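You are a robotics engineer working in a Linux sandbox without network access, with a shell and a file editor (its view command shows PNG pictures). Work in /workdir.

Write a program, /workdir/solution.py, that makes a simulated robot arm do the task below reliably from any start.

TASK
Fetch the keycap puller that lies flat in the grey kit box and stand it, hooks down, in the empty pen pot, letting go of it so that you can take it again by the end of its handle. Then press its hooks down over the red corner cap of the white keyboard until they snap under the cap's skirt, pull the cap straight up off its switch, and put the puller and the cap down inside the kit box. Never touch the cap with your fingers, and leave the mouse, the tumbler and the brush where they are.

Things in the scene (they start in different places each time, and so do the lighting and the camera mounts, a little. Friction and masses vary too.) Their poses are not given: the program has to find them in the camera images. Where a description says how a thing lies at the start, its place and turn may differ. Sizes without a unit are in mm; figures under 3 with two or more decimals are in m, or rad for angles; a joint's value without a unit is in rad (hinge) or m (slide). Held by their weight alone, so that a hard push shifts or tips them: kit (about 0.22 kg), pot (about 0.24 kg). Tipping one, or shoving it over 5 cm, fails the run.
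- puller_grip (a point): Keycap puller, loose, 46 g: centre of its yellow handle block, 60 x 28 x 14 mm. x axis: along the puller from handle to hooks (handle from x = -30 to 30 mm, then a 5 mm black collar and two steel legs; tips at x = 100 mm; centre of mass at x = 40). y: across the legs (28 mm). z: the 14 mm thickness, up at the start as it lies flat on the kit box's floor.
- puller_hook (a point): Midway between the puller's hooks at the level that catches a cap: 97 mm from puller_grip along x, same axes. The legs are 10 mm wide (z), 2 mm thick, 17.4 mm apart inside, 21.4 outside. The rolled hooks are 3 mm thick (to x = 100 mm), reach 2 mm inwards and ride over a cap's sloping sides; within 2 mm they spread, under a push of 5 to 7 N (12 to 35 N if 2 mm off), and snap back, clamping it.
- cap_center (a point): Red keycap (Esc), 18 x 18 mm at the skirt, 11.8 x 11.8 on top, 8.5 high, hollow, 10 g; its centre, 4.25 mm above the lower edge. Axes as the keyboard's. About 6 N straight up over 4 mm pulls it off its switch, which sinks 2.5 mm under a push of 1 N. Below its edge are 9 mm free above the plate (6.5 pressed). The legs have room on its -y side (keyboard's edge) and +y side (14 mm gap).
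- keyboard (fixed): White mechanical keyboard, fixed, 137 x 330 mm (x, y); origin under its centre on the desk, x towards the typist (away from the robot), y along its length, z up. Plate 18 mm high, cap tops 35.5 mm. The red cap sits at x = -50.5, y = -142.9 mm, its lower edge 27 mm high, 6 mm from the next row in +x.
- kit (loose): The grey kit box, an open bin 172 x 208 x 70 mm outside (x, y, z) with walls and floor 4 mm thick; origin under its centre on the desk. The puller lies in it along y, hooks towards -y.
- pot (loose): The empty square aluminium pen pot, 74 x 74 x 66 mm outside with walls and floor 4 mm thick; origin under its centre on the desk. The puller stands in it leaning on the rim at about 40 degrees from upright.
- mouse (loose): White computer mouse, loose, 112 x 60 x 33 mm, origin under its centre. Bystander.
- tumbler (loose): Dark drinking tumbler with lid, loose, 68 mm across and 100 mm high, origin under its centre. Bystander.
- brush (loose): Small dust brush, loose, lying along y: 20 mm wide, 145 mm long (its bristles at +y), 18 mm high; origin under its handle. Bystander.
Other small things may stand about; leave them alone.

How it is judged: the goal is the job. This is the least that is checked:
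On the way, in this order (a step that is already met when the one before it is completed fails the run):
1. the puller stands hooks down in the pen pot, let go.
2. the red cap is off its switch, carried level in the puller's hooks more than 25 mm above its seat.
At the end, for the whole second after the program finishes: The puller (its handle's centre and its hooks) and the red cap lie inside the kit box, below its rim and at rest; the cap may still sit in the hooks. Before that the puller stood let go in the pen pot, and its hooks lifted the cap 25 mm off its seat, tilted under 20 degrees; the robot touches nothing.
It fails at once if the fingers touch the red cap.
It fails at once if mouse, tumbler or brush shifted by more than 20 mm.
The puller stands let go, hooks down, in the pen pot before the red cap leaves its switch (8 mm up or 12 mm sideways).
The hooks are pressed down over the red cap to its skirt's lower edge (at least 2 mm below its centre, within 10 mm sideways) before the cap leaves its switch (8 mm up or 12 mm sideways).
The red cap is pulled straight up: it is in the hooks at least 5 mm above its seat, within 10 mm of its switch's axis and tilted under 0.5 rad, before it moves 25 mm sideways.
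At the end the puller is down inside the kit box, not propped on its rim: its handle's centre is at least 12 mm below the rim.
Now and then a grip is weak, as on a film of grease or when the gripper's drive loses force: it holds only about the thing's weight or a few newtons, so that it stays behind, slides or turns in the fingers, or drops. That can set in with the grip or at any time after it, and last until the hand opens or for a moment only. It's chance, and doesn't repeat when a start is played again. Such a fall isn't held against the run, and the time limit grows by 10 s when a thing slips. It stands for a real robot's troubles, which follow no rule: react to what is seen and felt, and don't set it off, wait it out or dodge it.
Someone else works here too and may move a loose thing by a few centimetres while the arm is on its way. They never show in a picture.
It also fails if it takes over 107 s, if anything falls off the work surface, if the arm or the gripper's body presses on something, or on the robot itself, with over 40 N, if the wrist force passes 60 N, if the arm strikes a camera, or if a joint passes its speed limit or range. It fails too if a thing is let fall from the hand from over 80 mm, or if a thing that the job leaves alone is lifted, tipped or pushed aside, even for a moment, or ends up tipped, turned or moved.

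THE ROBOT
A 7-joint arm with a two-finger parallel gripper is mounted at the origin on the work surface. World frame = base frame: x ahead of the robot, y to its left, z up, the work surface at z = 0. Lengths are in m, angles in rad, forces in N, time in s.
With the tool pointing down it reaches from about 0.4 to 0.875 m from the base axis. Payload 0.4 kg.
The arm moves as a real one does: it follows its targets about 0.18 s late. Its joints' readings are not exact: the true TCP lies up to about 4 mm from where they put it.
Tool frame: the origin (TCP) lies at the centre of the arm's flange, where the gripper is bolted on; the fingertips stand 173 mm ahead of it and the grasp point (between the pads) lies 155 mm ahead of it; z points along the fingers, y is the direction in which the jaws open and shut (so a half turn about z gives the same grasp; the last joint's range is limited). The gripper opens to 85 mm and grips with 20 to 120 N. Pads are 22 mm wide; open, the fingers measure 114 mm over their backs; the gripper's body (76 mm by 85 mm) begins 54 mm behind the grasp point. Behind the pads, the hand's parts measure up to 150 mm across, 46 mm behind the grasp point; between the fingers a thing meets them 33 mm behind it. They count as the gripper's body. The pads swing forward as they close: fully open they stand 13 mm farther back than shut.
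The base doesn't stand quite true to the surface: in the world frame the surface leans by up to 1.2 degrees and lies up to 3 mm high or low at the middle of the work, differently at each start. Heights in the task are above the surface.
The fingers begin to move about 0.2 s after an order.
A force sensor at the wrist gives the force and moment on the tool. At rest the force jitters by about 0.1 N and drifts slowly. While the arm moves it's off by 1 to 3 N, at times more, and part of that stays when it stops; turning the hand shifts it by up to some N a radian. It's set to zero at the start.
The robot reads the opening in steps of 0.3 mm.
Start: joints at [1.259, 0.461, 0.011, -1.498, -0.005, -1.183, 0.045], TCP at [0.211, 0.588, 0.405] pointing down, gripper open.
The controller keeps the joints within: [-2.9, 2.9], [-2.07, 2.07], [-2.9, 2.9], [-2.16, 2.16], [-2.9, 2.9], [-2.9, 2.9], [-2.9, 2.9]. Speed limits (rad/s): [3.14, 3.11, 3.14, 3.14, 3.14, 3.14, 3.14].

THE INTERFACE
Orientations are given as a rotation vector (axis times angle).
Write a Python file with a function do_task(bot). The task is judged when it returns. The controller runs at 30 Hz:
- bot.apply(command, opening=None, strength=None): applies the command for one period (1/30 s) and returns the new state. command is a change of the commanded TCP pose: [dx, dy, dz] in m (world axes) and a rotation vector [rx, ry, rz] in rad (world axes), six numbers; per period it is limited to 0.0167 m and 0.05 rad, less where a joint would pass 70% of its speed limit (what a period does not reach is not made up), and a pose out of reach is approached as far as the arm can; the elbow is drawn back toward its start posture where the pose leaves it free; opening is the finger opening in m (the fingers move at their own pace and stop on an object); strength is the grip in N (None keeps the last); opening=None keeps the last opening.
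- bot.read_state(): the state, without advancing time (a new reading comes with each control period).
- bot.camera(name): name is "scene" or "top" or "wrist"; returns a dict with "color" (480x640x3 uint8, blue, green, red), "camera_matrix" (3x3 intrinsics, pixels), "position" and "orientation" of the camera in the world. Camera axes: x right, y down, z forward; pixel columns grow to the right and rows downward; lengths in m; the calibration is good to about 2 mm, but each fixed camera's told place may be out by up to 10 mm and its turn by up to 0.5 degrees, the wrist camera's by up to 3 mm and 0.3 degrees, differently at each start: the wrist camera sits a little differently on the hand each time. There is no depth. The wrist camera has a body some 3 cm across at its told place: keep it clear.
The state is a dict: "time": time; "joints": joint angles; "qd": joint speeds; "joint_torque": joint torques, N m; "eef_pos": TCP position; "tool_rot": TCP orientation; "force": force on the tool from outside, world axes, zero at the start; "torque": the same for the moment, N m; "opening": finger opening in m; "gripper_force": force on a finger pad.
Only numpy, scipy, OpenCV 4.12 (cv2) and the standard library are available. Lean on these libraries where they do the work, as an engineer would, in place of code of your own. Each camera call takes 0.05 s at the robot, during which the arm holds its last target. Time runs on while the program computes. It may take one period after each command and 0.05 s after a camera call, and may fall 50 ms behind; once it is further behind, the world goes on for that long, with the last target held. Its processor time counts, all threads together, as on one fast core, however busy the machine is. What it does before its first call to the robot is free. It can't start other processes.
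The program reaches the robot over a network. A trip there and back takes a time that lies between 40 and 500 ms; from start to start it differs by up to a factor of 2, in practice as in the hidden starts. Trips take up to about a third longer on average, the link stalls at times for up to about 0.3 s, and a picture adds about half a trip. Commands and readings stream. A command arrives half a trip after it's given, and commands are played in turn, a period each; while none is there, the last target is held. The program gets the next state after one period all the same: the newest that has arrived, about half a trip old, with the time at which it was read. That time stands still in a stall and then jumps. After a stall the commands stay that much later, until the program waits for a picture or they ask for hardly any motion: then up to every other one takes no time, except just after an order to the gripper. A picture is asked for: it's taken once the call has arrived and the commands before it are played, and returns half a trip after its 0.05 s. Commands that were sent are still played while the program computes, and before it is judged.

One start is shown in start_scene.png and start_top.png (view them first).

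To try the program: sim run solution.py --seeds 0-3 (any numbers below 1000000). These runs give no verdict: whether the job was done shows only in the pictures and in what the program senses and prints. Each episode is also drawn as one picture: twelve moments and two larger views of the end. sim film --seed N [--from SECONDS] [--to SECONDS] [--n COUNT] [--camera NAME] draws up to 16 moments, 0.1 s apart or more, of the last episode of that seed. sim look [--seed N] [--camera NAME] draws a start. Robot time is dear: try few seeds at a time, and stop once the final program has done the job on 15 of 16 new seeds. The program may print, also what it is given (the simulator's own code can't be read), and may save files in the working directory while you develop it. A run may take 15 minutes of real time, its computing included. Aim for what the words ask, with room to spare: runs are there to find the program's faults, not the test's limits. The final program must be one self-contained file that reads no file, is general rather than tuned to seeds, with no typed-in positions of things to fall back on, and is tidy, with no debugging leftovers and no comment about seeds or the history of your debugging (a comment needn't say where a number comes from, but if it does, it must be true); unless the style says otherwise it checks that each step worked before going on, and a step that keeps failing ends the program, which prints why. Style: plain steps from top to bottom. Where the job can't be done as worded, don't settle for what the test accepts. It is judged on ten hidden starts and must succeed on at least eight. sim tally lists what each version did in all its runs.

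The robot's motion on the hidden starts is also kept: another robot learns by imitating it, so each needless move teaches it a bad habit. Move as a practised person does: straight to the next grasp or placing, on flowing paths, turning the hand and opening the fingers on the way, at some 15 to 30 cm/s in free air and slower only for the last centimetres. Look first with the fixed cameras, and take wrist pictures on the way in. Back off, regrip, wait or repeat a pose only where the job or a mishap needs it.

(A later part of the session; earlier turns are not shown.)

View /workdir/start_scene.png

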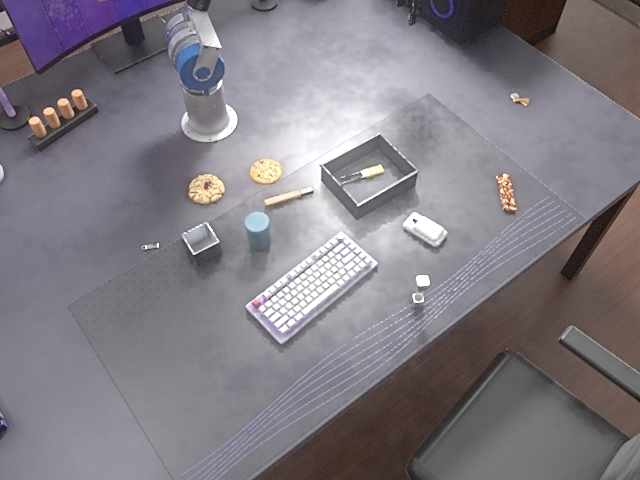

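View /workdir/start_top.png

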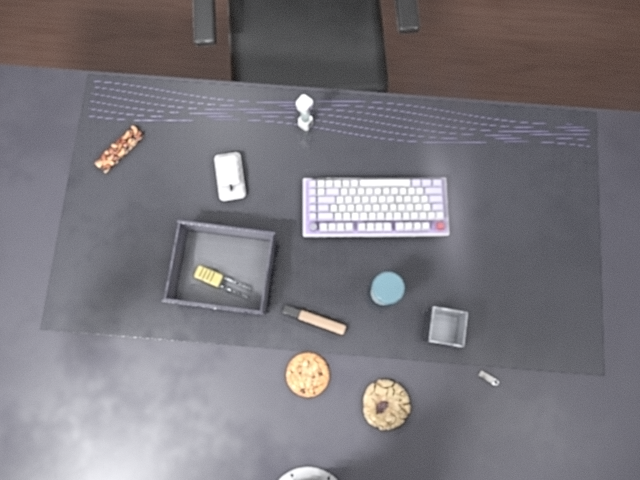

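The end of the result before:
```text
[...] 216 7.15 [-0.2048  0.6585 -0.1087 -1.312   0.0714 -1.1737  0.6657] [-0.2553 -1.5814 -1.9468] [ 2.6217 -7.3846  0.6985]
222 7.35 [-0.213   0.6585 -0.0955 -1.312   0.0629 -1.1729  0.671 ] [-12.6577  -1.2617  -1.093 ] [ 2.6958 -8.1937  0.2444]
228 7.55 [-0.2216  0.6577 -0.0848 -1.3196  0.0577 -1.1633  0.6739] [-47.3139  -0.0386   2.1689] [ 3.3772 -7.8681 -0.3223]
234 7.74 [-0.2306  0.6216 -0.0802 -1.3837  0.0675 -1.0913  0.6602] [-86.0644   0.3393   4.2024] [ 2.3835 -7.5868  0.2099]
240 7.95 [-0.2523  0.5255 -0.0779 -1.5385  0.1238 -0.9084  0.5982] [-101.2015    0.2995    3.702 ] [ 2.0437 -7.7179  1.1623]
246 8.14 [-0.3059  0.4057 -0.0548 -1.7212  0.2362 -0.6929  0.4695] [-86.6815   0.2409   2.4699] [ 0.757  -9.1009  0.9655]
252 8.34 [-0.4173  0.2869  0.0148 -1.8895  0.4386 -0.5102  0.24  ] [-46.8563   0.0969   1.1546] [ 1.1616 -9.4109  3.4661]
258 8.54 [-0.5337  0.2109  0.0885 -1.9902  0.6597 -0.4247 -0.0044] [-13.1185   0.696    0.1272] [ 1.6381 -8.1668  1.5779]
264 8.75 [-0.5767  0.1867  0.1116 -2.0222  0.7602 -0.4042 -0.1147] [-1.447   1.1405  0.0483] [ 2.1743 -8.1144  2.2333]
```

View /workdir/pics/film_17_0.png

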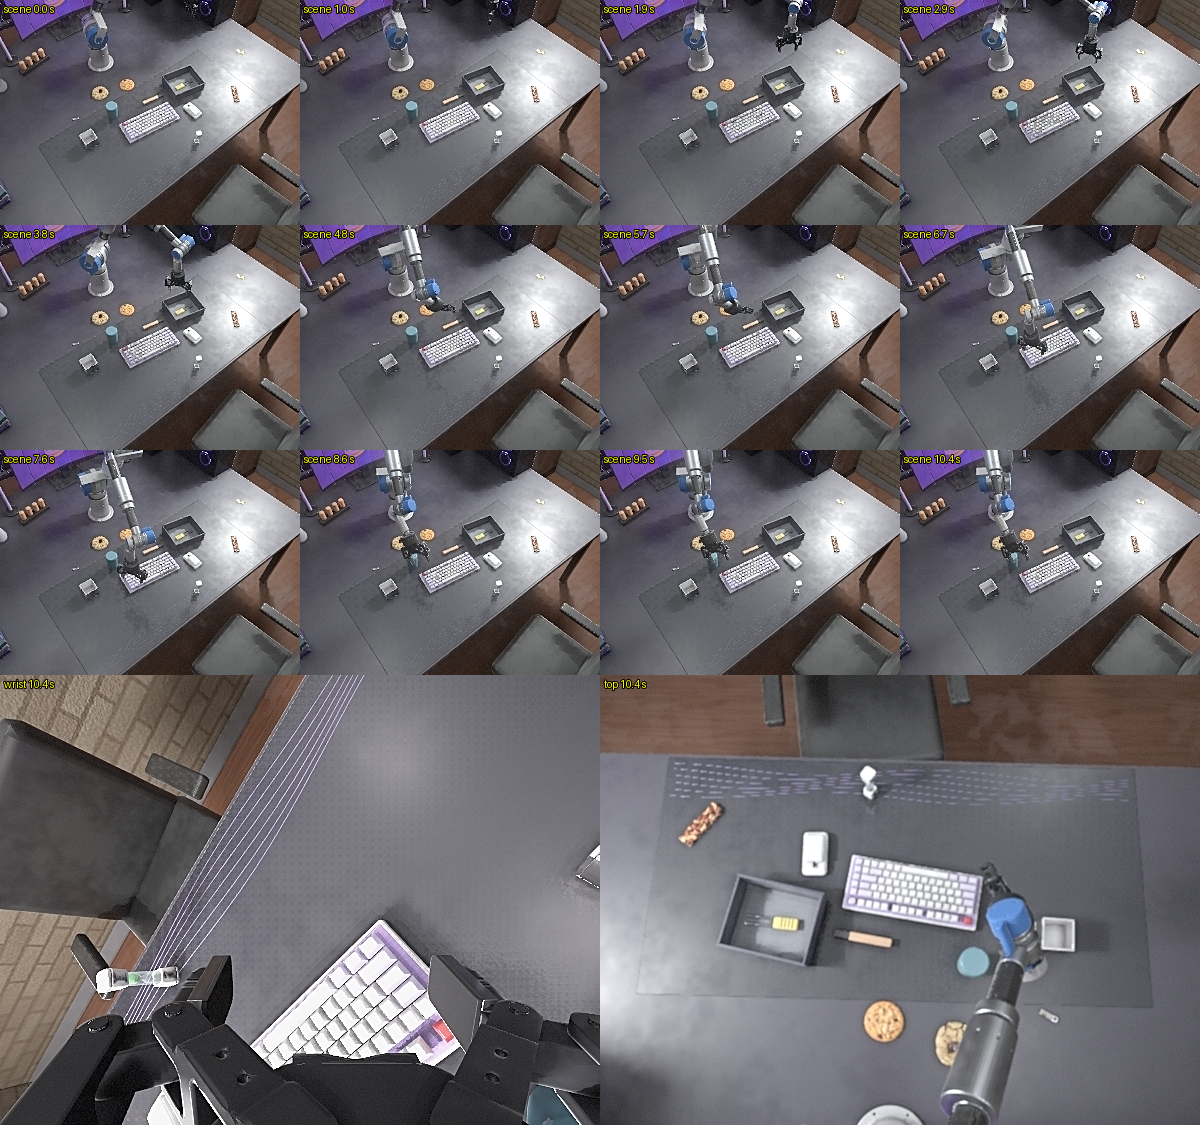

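```bash
cd /workdir; cat > t1.py <<'E'
import cv2,numpy as np,pickle
from scipy.spatial.transform import Rotation as R
D=[pickle.load(open('d/start_%d.pkl'%i,'rb')) for i in range(14)]
def rect(c,z):
    Rm=R.from_rotvec(c['orientation']).as_matrix()
    H=c['camera_matrix']@Rm.T@np.c_[[0,-.001,0],[-.001,0,0],np.array([.8,.5,z])-c['position']]
    return cv2.warpPerspective(c['color'],H,(1000,550),flags=cv2.WARP_INVERSE_MAP|cv2.INTER_CUBIC)
cv2.imwrite('m.png',np.vstack([np.hstack([rect(D[i][n],.066) for n in('top','scene')]) for i in (0,1,12)]))
E
python3 t1.py
```

View /workdir/m.png

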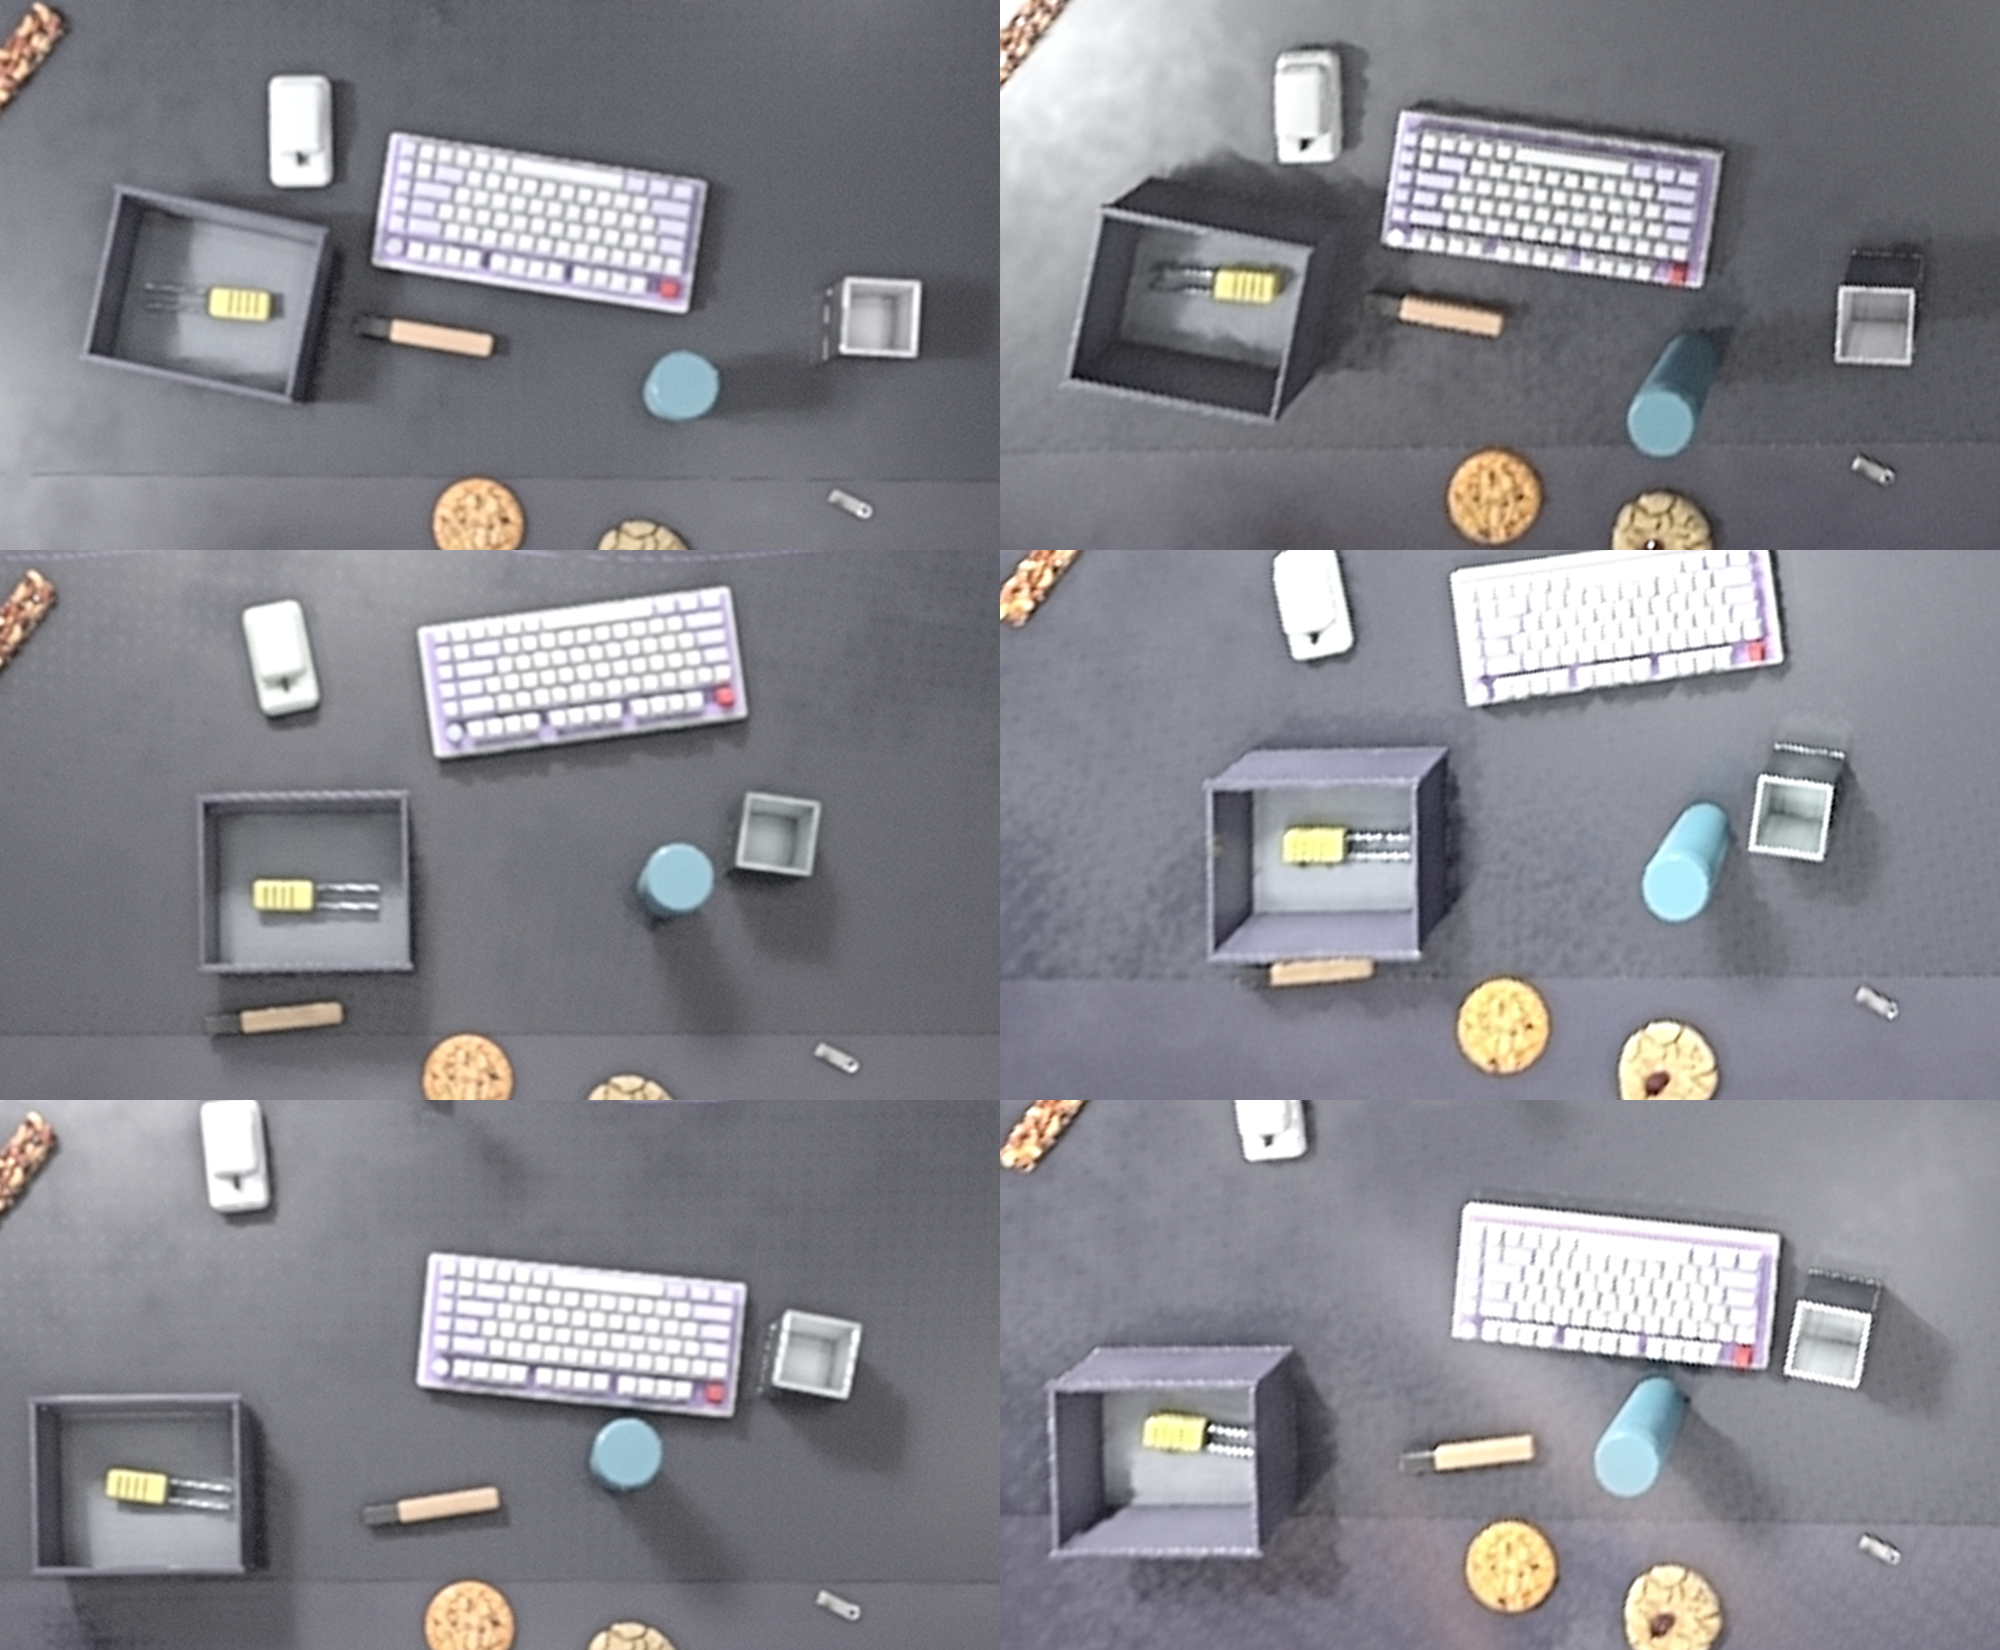

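```bash
cd /workdir; cat > lib.py <<'E'
import cv2
import numpy as np
from scipy.spatial.transform import Rotation as Rot
from scipy.optimize import least_squares
from scipy.ndimage import map_coordinates, convolve1d
MM=1e-3
DT=1/30
KIT=np.array([172,208,70])*MM
POT=np.array([74,74,66])*MM
WALL=4*MM
def frame(pos=(0,0,0),yaw=0.,pitch=0.,roll=0.):
    T=np.eye(4);T[:3,:3]=Rot.from_euler('ZYX',[yaw,pitch,roll]).as_matrix();T[:3,3]=pos;return T
def rigid(pos,rotvec):
    T=np.eye(4);T[:3,:3]=Rot.from_rotvec(rotvec).as_matrix();T[:3,3]=pos;return T
def at(T,p): return np.asarray(p)@T[:3,:3].T+T[:3,3]
def yaw_of(T): return np.arctan2(T[1,0],T[0,0])
def wrap(a): return (a+np.pi)%(2*np.pi)-np.pi
inv=np.linalg.inv
class View:
    def __init__(s,shot):
        s.bgr=shot['color'];s.K=np.array(shot['camera_matrix']);s.pose=rigid(shot['position'],shot['orientation'])
        s.gray=cv2.cvtColor(s.bgr,cv2.COLOR_BGR2GRAY).astype(np.float32)
        s.hsv=cv2.cvtColor(s.bgr,cv2.COLOR_BGR2HSV)
    def project(s,p):
        q=at(inv(s.pose),p)@s.K.T;return q[...,:2]/q[...,2:]
    def plan(s,img,plane,half,step):
        n=int(round(half/step))
        H=s.K@(inv(s.pose)@plane)[:3][:,[0,1,3]]@np.array([[step,0,-n*step],[0,step,-n*step],[0,0,1]])
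        return cv2.warpPerspective(img,H,(2*n+1,2*n+1),flags=cv2.WARP_INVERSE_MAP|cv2.INTER_LINEAR,borderMode=cv2.BORDER_REPLICATE)
    def on_level(s,px,z):
        px=np.asarray(px,float)
        r=np.concatenate([px,np.ones_like(px[...,:1])],-1)@inv(s.K).T@s.pose[:3,:3].T
        return s.pose[:3,3]+r*(z-s.pose[2,3])/r[...,2:]
    def blobs(s,mask,z):
        out=[]
        for c in cv2.findContours(mask,cv2.RETR_EXTERNAL,cv2.CHAIN_APPROX_NONE)[0]:
            if len(c)<12: continue
            p=(s.on_level(c[:,0],z)[:,:2]/MM).astype(np.float32)
            (x,y),(a,b),t=cv2.minAreaRect(p)
            if a<b: a,b,t=b,a,t+90
            out.append((frame((x*MM,y*MM,z),np.radians(t)),a*MM,b*MM,cv2.contourArea(p)/max(a*b,1)))
        return out
def yellow(v): return cv2.morphologyEx(cv2.inRange(v.hsv,(21,55,90),(38,255,255)),cv2.MORPH_CLOSE,np.ones((3,3),np.uint8))
def red(v): return cv2.inRange(v.hsv,(168,80,90),(180,255,255))|cv2.inRange(v.hsv,(0,80,90),(5,255,255))
def find_box(v,size,near,reach,yaws,step=2*MM):
    best=(-1,None)
    hx,hy=np.round((size[:2]-WALL)/2/step).astype(int)
    half=reach+max(size[:2])/2
    g0=np.log(v.gray+20)
    for yaw in yaws:
        plane=frame((near[0],near[1],near[2]+size[2]),yaw)
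        g=cv2.GaussianBlur(v.plan(g0,plane,half,step),(0,0),1.2*MM/step)
        k=int(round(WALL/step));sides=[]
        for axis,h,length in((1,hx,(1,2*hy-1)),(0,hy,(2*hx-1,1))):
            ridge=np.clip(2*g-np.roll(g,k,axis)-np.roll(g,-k,axis),-.3,.3)
            line=cv2.blur(ridge,length)
            sides+=[np.roll(line,h,axis),np.roll(line,-h,axis)]
        score=(np.mean(sides,0)+np.min(sides,0))/.6
        m=max(hx,hy)+1
        _,top,_,ij=cv2.minMaxLoc(score[m:-m,m:-m])
        if top>best[0]:
            xy=(np.array(ij)+m-len(g)//2)*step
            best=(top,plane@frame((*xy,-size[2])))
    return best
E
cat > t2.py <<'E'
from lib import *
import pickle,time
np.set_printoptions(precision=3,suppress=True,linewidth=150)
f=lambda T:np.r_[T[:2,3],yaw_of(T)]
for i in range(14):
  d=pickle.load(open('d/start_%d.pkl'%i,'rb'))
  for n in('top','scene'):
    v=View(d[n]);t=time.time()
    Y=[b for b in v.blobs(yellow(v),.018) if b[1]>.03]
    y=min(Y,key=lambda b:abs(b[1]-.06)+abs(b[2]-.028))
    k=find_box(v,KIT,y[0][:3,3]*[1,1,0],.09,np.radians(np.arange(-90,90,3)))
    p=find_box(v,POT,(.55,0,0),.55,np.radians(np.arange(-45,45,6)))
    print(i,n,len(Y),f(y[0]),np.array(y[1:]),'kit %.2f'%k[0],f(k[1]),'pot %.2f'%p[0],f(p[1]),[np.r_[b[0][:2,3],b[1:]] for b in v.blobs(red(v),.033) if .01<b[1]<.03 and b[3]>.7 and abs(b[0][1,3])<.5 and .3<b[0][0,3]<.9],'%.2f'%(time.time()-t))
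E
python3 t2.py
```

```text
0 top 1 [0.503 0.27  1.506] [0.062 0.026 0.803] kit 0.77 [ 0.507  0.296 -0.209] pot 0.98 [ 0.484 -0.379 -0.052] [array([ 0.517, -0.173,  0.016,  0.016,  0.823])] 0.11
0 scene 2 [0.49  0.285 1.471] [0.07  0.034 0.772] kit 0.37 [ 0.485  0.312 -0.209] pot 0.99 [ 0.474 -0.375 -0.052] [array([ 0.51 , -0.168,  0.016,  0.014,  0.738])] 0.10
1 top 1 [0.457 0.226 1.361] [0.061 0.033 0.685] kit 0.79 [0.469 0.196 0.   ] pot 0.99 [ 0.516 -0.278 -0.157] [array([ 0.664, -0.231,  0.021,  0.015,  0.741])] 0.10
1 scene 3 [0.479 0.212 1.688] [0.061 0.041 0.739] kit 0.44 [0.485 0.186 0.   ] pot 0.92 [ 0.532 -0.291 -0.157] [] 0.10
2 top 1 [0.473 0.387 0.955] [0.058 0.03  0.838] kit 0.63 [ 0.496  0.415 -0.157] pot 0.96 [ 0.627 -0.318 -0.157] [array([ 0.558, -0.153,  0.017,  0.016,  0.755])] 0.10
2 scene 2 [0.46  0.398 0.91 ] [0.066 0.036 0.837] kit 0.69 [ 0.477  0.426 -0.157] pot 0.98 [ 0.618 -0.311 -0.157] [array([ 0.551, -0.148,  0.018,  0.013,  0.811])] 0.10
3 top 1 [0.568 0.251 0.808] [0.064 0.035 0.777] kit 0.75 [0.546 0.223 0.   ] pot 0.93 [ 0.435 -0.265 -0.157] [array([ 0.554, -0.306,  0.016,  0.016,  0.796])] 0.11
3 scene 1 [0.573 0.25  0.911] [0.065 0.038 0.795] kit 0.97 [0.551 0.222 0.   ] pot 0.95 [ 0.443 -0.265 -0.157] [array([ 0.564, -0.305,  0.017,  0.015,  0.74 ])] 0.10
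4 top 1 [0.46  0.209 1.221] [0.058 0.027 0.827] kit 0.78 [0.492 0.251 0.   ] pot 1.00 [ 0.585 -0.403  0.052] [array([ 0.566, -0.258,  0.016,  0.014,  0.843])] 0.11
4 scene 2 [0.452 0.215 1.196] [0.066 0.038 0.791] kit 0.58 [0.48  0.255 0.   ] pot 1.00 [ 0.577 -0.407  0.052] [array([ 0.562, -0.262,  0.019,  0.015,  0.745])] 0.10
5 top 1 [0.384 0.243 0.801] [0.064 0.026 0.893] kit 0.77 [ 0.411  0.254 -0.105] pot 1.00 [ 0.448 -0.281 -0.262] [array([ 0.591, -0.093,  0.019,  0.014,  0.842])] 0.11
5 scene 4 [0.381 0.234 0.697] [0.064 0.035 0.782] kit 0.47 [ 0.405  0.247 -0.105] pot 1.00 [ 0.45  -0.294 -0.262] [array([ 0.596, -0.104,  0.018,  0.014,  0.731])] 0.11
6 top 1 [0.558 0.293 1.807] [0.064 0.034 0.783] kit 0.54 [0.583 0.262 0.157] pot 0.88 [ 0.562 -0.341 -0.052] [array([ 0.575, -0.224,  0.014,  0.013,  0.935])] 0.11
6 scene 4 [0.561 0.298 1.801] [0.047 0.026 0.794] kit 0.65 [0.582 0.265 0.157] pot 0.92 [ 0.562 -0.339 -0.052] [array([ 0.58 , -0.226,  0.015,  0.013,  0.765])] 0.10
7 top 1 [0.388 0.209 0.732] [0.064 0.029 0.782] kit 0.66 [ 0.41   0.255 -0.105] pot 0.89 [ 0.53  -0.252  0.262] [array([ 0.588, -0.075,  0.018,  0.016,  0.73 ])] 0.10
7 scene 1 [0.384 0.223 0.822] [0.058 0.038 0.789] kit 0.68 [ 0.403  0.271 -0.105] pot 0.98 [ 0.525 -0.245  0.262] [array([ 0.586, -0.067,  0.018,  0.014,  0.873])] 0.10
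8 top 1 [0.549 0.426 1.025] [0.065 0.035 0.655] kit 0.68 [ 0.51   0.398 -0.105] pot 0.91 [ 0.543 -0.403  0.052] [array([ 0.495, -0.194,  0.018,  0.016,  0.78 ])] 0.10
8 scene 1 [0.568 0.41  1.331] [0.058 0.03  0.683] kit 0.90 [ 0.531  0.385 -0.105] pot 0.98 [ 0.561 -0.404  0.052] [array([ 0.518, -0.199,  0.016,  0.013,  0.767])] 0.10
9 top 1 [0.517 0.417 1.359] [0.062 0.033 0.787] kit 0.75 [ 0.492  0.386 -0.209] pot 0.94 [ 0.44  -0.418  0.157] [array([ 0.565, -0.183,  0.016,  0.016,  0.855])] 0.11
9 scene 3 [0.509 0.422 1.657] [0.066 0.037 0.704] kit 0.74 [ 0.475  0.39  -0.209] pot 0.95 [ 0.428 -0.416  0.157] [array([ 0.555, -0.184,  0.016,  0.013,  0.821])] 0.11
10 top 1 [0.512 0.45  1.657] [0.049 0.026 0.814] kit 0.58 [ 0.511  0.424 -0.052] pot 0.96 [ 0.435 -0.422  0.262] [array([ 0.591, -0.187,  0.018,  0.014,  0.817])] 0.11
10 scene 2 [0.523 0.468 1.875] [0.066 0.034 0.676] kit 0.59 [ 0.514  0.439 -0.105] pot 0.98 [ 0.446 -0.415  0.262] [array([ 0.605, -0.182,  0.016,  0.013,  0.839])] 0.11
11 top 1 [0.444 0.431 0.888] [0.052 0.028 0.805] kit 0.81 [0.422 0.417 0.   ] pot 0.99 [ 0.388 -0.423  0.052] [array([ 0.521, -0.084,  0.016,  0.015,  0.75 ])] 0.10
11 scene 6 [0.45  0.417 0.859] [0.064 0.04  0.731] kit 0.76 [0.43  0.401 0.   ] pot 1.00 [ 0.391 -0.437  0.052] [array([ 0.528, -0.101,  0.017,  0.014,  0.807])] 0.10
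12 top 1 [0.419 0.379 1.458] [0.065 0.035 0.741] kit 0.67 [0.417 0.363 0.   ] pot 0.87 [ 0.547 -0.315 -0.157] [array([ 0.514, -0.22 ,  0.018,  0.015,  0.76 ])] 0.10
12 scene 3 [0.44  0.356 1.481] [0.058 0.041 0.757] kit 0.39 [0.435 0.345 0.052] pot 0.90 [ 0.557 -0.327 -0.157] [array([ 0.528, -0.236,  0.018,  0.017,  0.777])] 0.10
13 top 1 [0.454 0.273 1.442] [0.061 0.028 0.817] kit 0.54 [0.473 0.247 0.105] pot 0.87 [ 0.548 -0.377  0.052] [array([ 0.613, -0.242,  0.019,  0.016,  0.738])] 0.11
13 scene 6 [ 0.243 -0.165  3.085] [0.056 0.025 0.195] kit 0.15 [ 0.297 -0.09  -0.838] pot 0.96 [ 0.54  -0.386 -0.052] [array([ 0.609, -0.254,  0.019,  0.016,  0.789])] 0.10
```

```bash
cd /workdir; cat >> lib.py <<'E'
GRASP=frame((0,0,.155))
def coords(T):
    y,p,r=Rot.from_matrix(T[:3,:3]).as_euler('ZYX');az=np.arctan2(T[1,3],T[0,3])
    return np.r_[T[:3,3],az+wrap(y-az),p,r%(2*np.pi)]
class Arm:
    def __init__(s,bot):
        s.bot=bot;s.state=bot.read_state();s.target=s.hand()
    def hand(s): return rigid(s.state['eef_pos'],s.state['tool_rot'])@GRASP
    def step(s,T,**k):
        a,b=s.target@inv(GRASP),T@inv(GRASP)
        s.state=s.bot.apply(np.r_[b[:3,3]-a[:3,3],Rot.from_matrix(b[:3,:3]@a[:3,:3].T).as_rotvec()],**k);s.target=T
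    def wait(s,t,**k):
        for _ in range(round(t/DT)): s.step(s.target,**k)
    def move(s,*legs,**k):
        P=[coords(s.target)];t=[0]
        for T,v in legs:
            P.append(coords(T));d=P[-1]-P[-2]
            t.append(t[-1]+max(np.linalg.norm(d[:3])/v,np.linalg.norm(d[3:])/1.1,DT))
        w=np.hanning(15);w/=w.sum()
        tt=np.arange(-7,t[-1]/DT+8)*DT
        for c in convolve1d(np.array([np.interp(tt,t,p) for p in np.transpose(P)]),w,mode='nearest').T: s.step(frame(c[:3],*c[3:]),**k)
E
cat > rec.py <<'E'

import pickle as _p
_task=do_task
class _Rec:
    def __init__(s,b): s.b=b;s.log=[];s.pics=[]
    def read_state(s): return s.b.read_state()
    def apply(s,c,opening=None,strength=None):
        r=s.b.apply(c,opening=opening,strength=strength);s.log.append((np.array(c),opening,strength,r));return r
    def camera(s,n):
        r=s.b.camera(n);s.pics.append((n,len(s.log),dict(r),s.b.read_state()));return r
def do_task(bot):
    r=_Rec(bot)
    try: _task(r)
    finally: _p.dump((r.log,r.pics,globals().get('_FITS')),open('d/run_%s.pkl'%open('seed.txt').read().strip(),'wb'))
E
cat > ex.py <<'E'
def do_task(bot):
    arm=Arm(bot);v=View(bot.camera('top'))
    pick=lambda v:min(v.blobs(yellow(v),.018),key=lambda b:abs(b[1]-.06)+abs(b[2]-.028))[0]
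    y=pick(v)
    k=find_box(v,KIT,y[:3,3]*[1,1,0],.09,np.radians(np.arange(-90,90,3)))[1]
    p=find_box(v,POT,(.55,0,0),.55,np.radians(np.arange(-45,45,6)))[1]
    cap=[b[0] for b in v.blobs(red(v),.033) if .01<b[1]<.03 and b[3]>.7 and abs(b[0][1,3])<.5 and .3<b[0][0,3]<.9][0]
    if y[:3,0]@(k-y)[:3,3]<0: y=y@frame(yaw=np.pi)
    side=0 if y[1,0]>0 else np.pi
    H=lambda y,z:y@frame((-.005,0,z),side,0,np.pi)
    arm.move((H(y,.09),.28),opening=.045,strength=60);arm.wait(.3)
    w=View(bot.camera('wrist'));y2=pick(w)
    if y2[:3,0]@y[:3,0]<0: y2=y2@frame(yaw=np.pi)
    y=y2
    arm.move((H(y,.04),.1));arm.wait(.3);bot.camera('wrist')
    f0=bot.read_state()['force']
    while arm.state['force'][2]-f0[2]<6 and arm.target[2,3]>.005: arm.step(frame((0,0,-.0003))@arm.target)
    h=arm.hand();print('floor touch',h[:3,3],arm.target[:3,3])
    arm.move((frame((0,0,.004))@h,.05));arm.wait(.3);bot.camera('wrist')
    arm.wait(1,opening=0.);print(arm.state['opening'],arm.state['gripper_force'])
    arm.move((H(y,.12),.2));arm.wait(.3);bot.camera('wrist')
    G=frame((-.005,0,.014),side,0,np.pi)
    P=p@frame(yaw=np.pi/2 if side==0 else -np.pi/2)@frame((.029,0,.007),0,np.radians(48))@frame((-.1,0,0))
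    arm.move((frame((0,0,.12))@P@G,.25),(frame((0,0,.065))@P@frame((-.035,0,0))@G,.15));arm.wait(.3);bot.camera('wrist');bot.camera('scene')
    arm.move((frame(cap[:3,3]+[0,0,.17],0,0,np.pi),.2));arm.wait(.3);bot.camera('wrist')
E
cat lib.py ex.py rec.py > dev.py; for s in 0 1; do echo $s > seed.txt; sim run dev.py --seeds $s; done
cat > show.py <<'E'
import sys,pickle,cv2,numpy as np
im=[]
for a in sys.argv[1:]:
    s,_,idx=a.partition(':');P=pickle.load(open('d/run_%s.pkl'%s,'rb'))[1]
    for i in (map(int,idx.split(',')) if idx else range(len(P))):
        x=P[i][2]['color'].copy();cv2.putText(x,'%s:%d t=%.1f'%(s,i,P[i][3]['time']),(5,20),0,.6,(0,255,0),2);im.append(x)
while len(im)%3: im.append(im[0]*0)
cv2.imwrite('m.png',np.vstack([np.hstack(im[i:i+3]) for i in range(0,len(im),3)]))
E
python3 show.py 0:1,3,4,5,6,7 1:1,3,4,5,6,7
```

View /workdir/m.png

```text
seed 0: ran (21.37 s, 0.15 s of it while the program computed)
  peaks (forces smoothed over 0.04 s; joint_speed as a share of its limit): {'wrist_N': 24.78, 'joint_speed': 0.31}
  printed:
    floor touch [0.50117237 0.2624096  0.02653958] [0.50102559 0.26206105 0.0223    ]
    0.026481 74.22524167428492
seed 0 drawn, picture: /workdir/pics/film_18_0.png
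1 run
seed 1: ran (20.07 s, 0.16 s of it while the program computed)
  peaks (forces smoothed over 0.04 s; joint_speed as a share of its limit): {'wrist_N': 21.35, 'joint_speed': 0.5}
  printed:
    floor touch [0.46762197 0.22048771 0.02223967] [0.46749079 0.22017243 0.0187    ]
    0.026208000000000002 61.42464280128479
seed 1 drawn, picture: /workdir/pics/film_19_1.png
1 run
```

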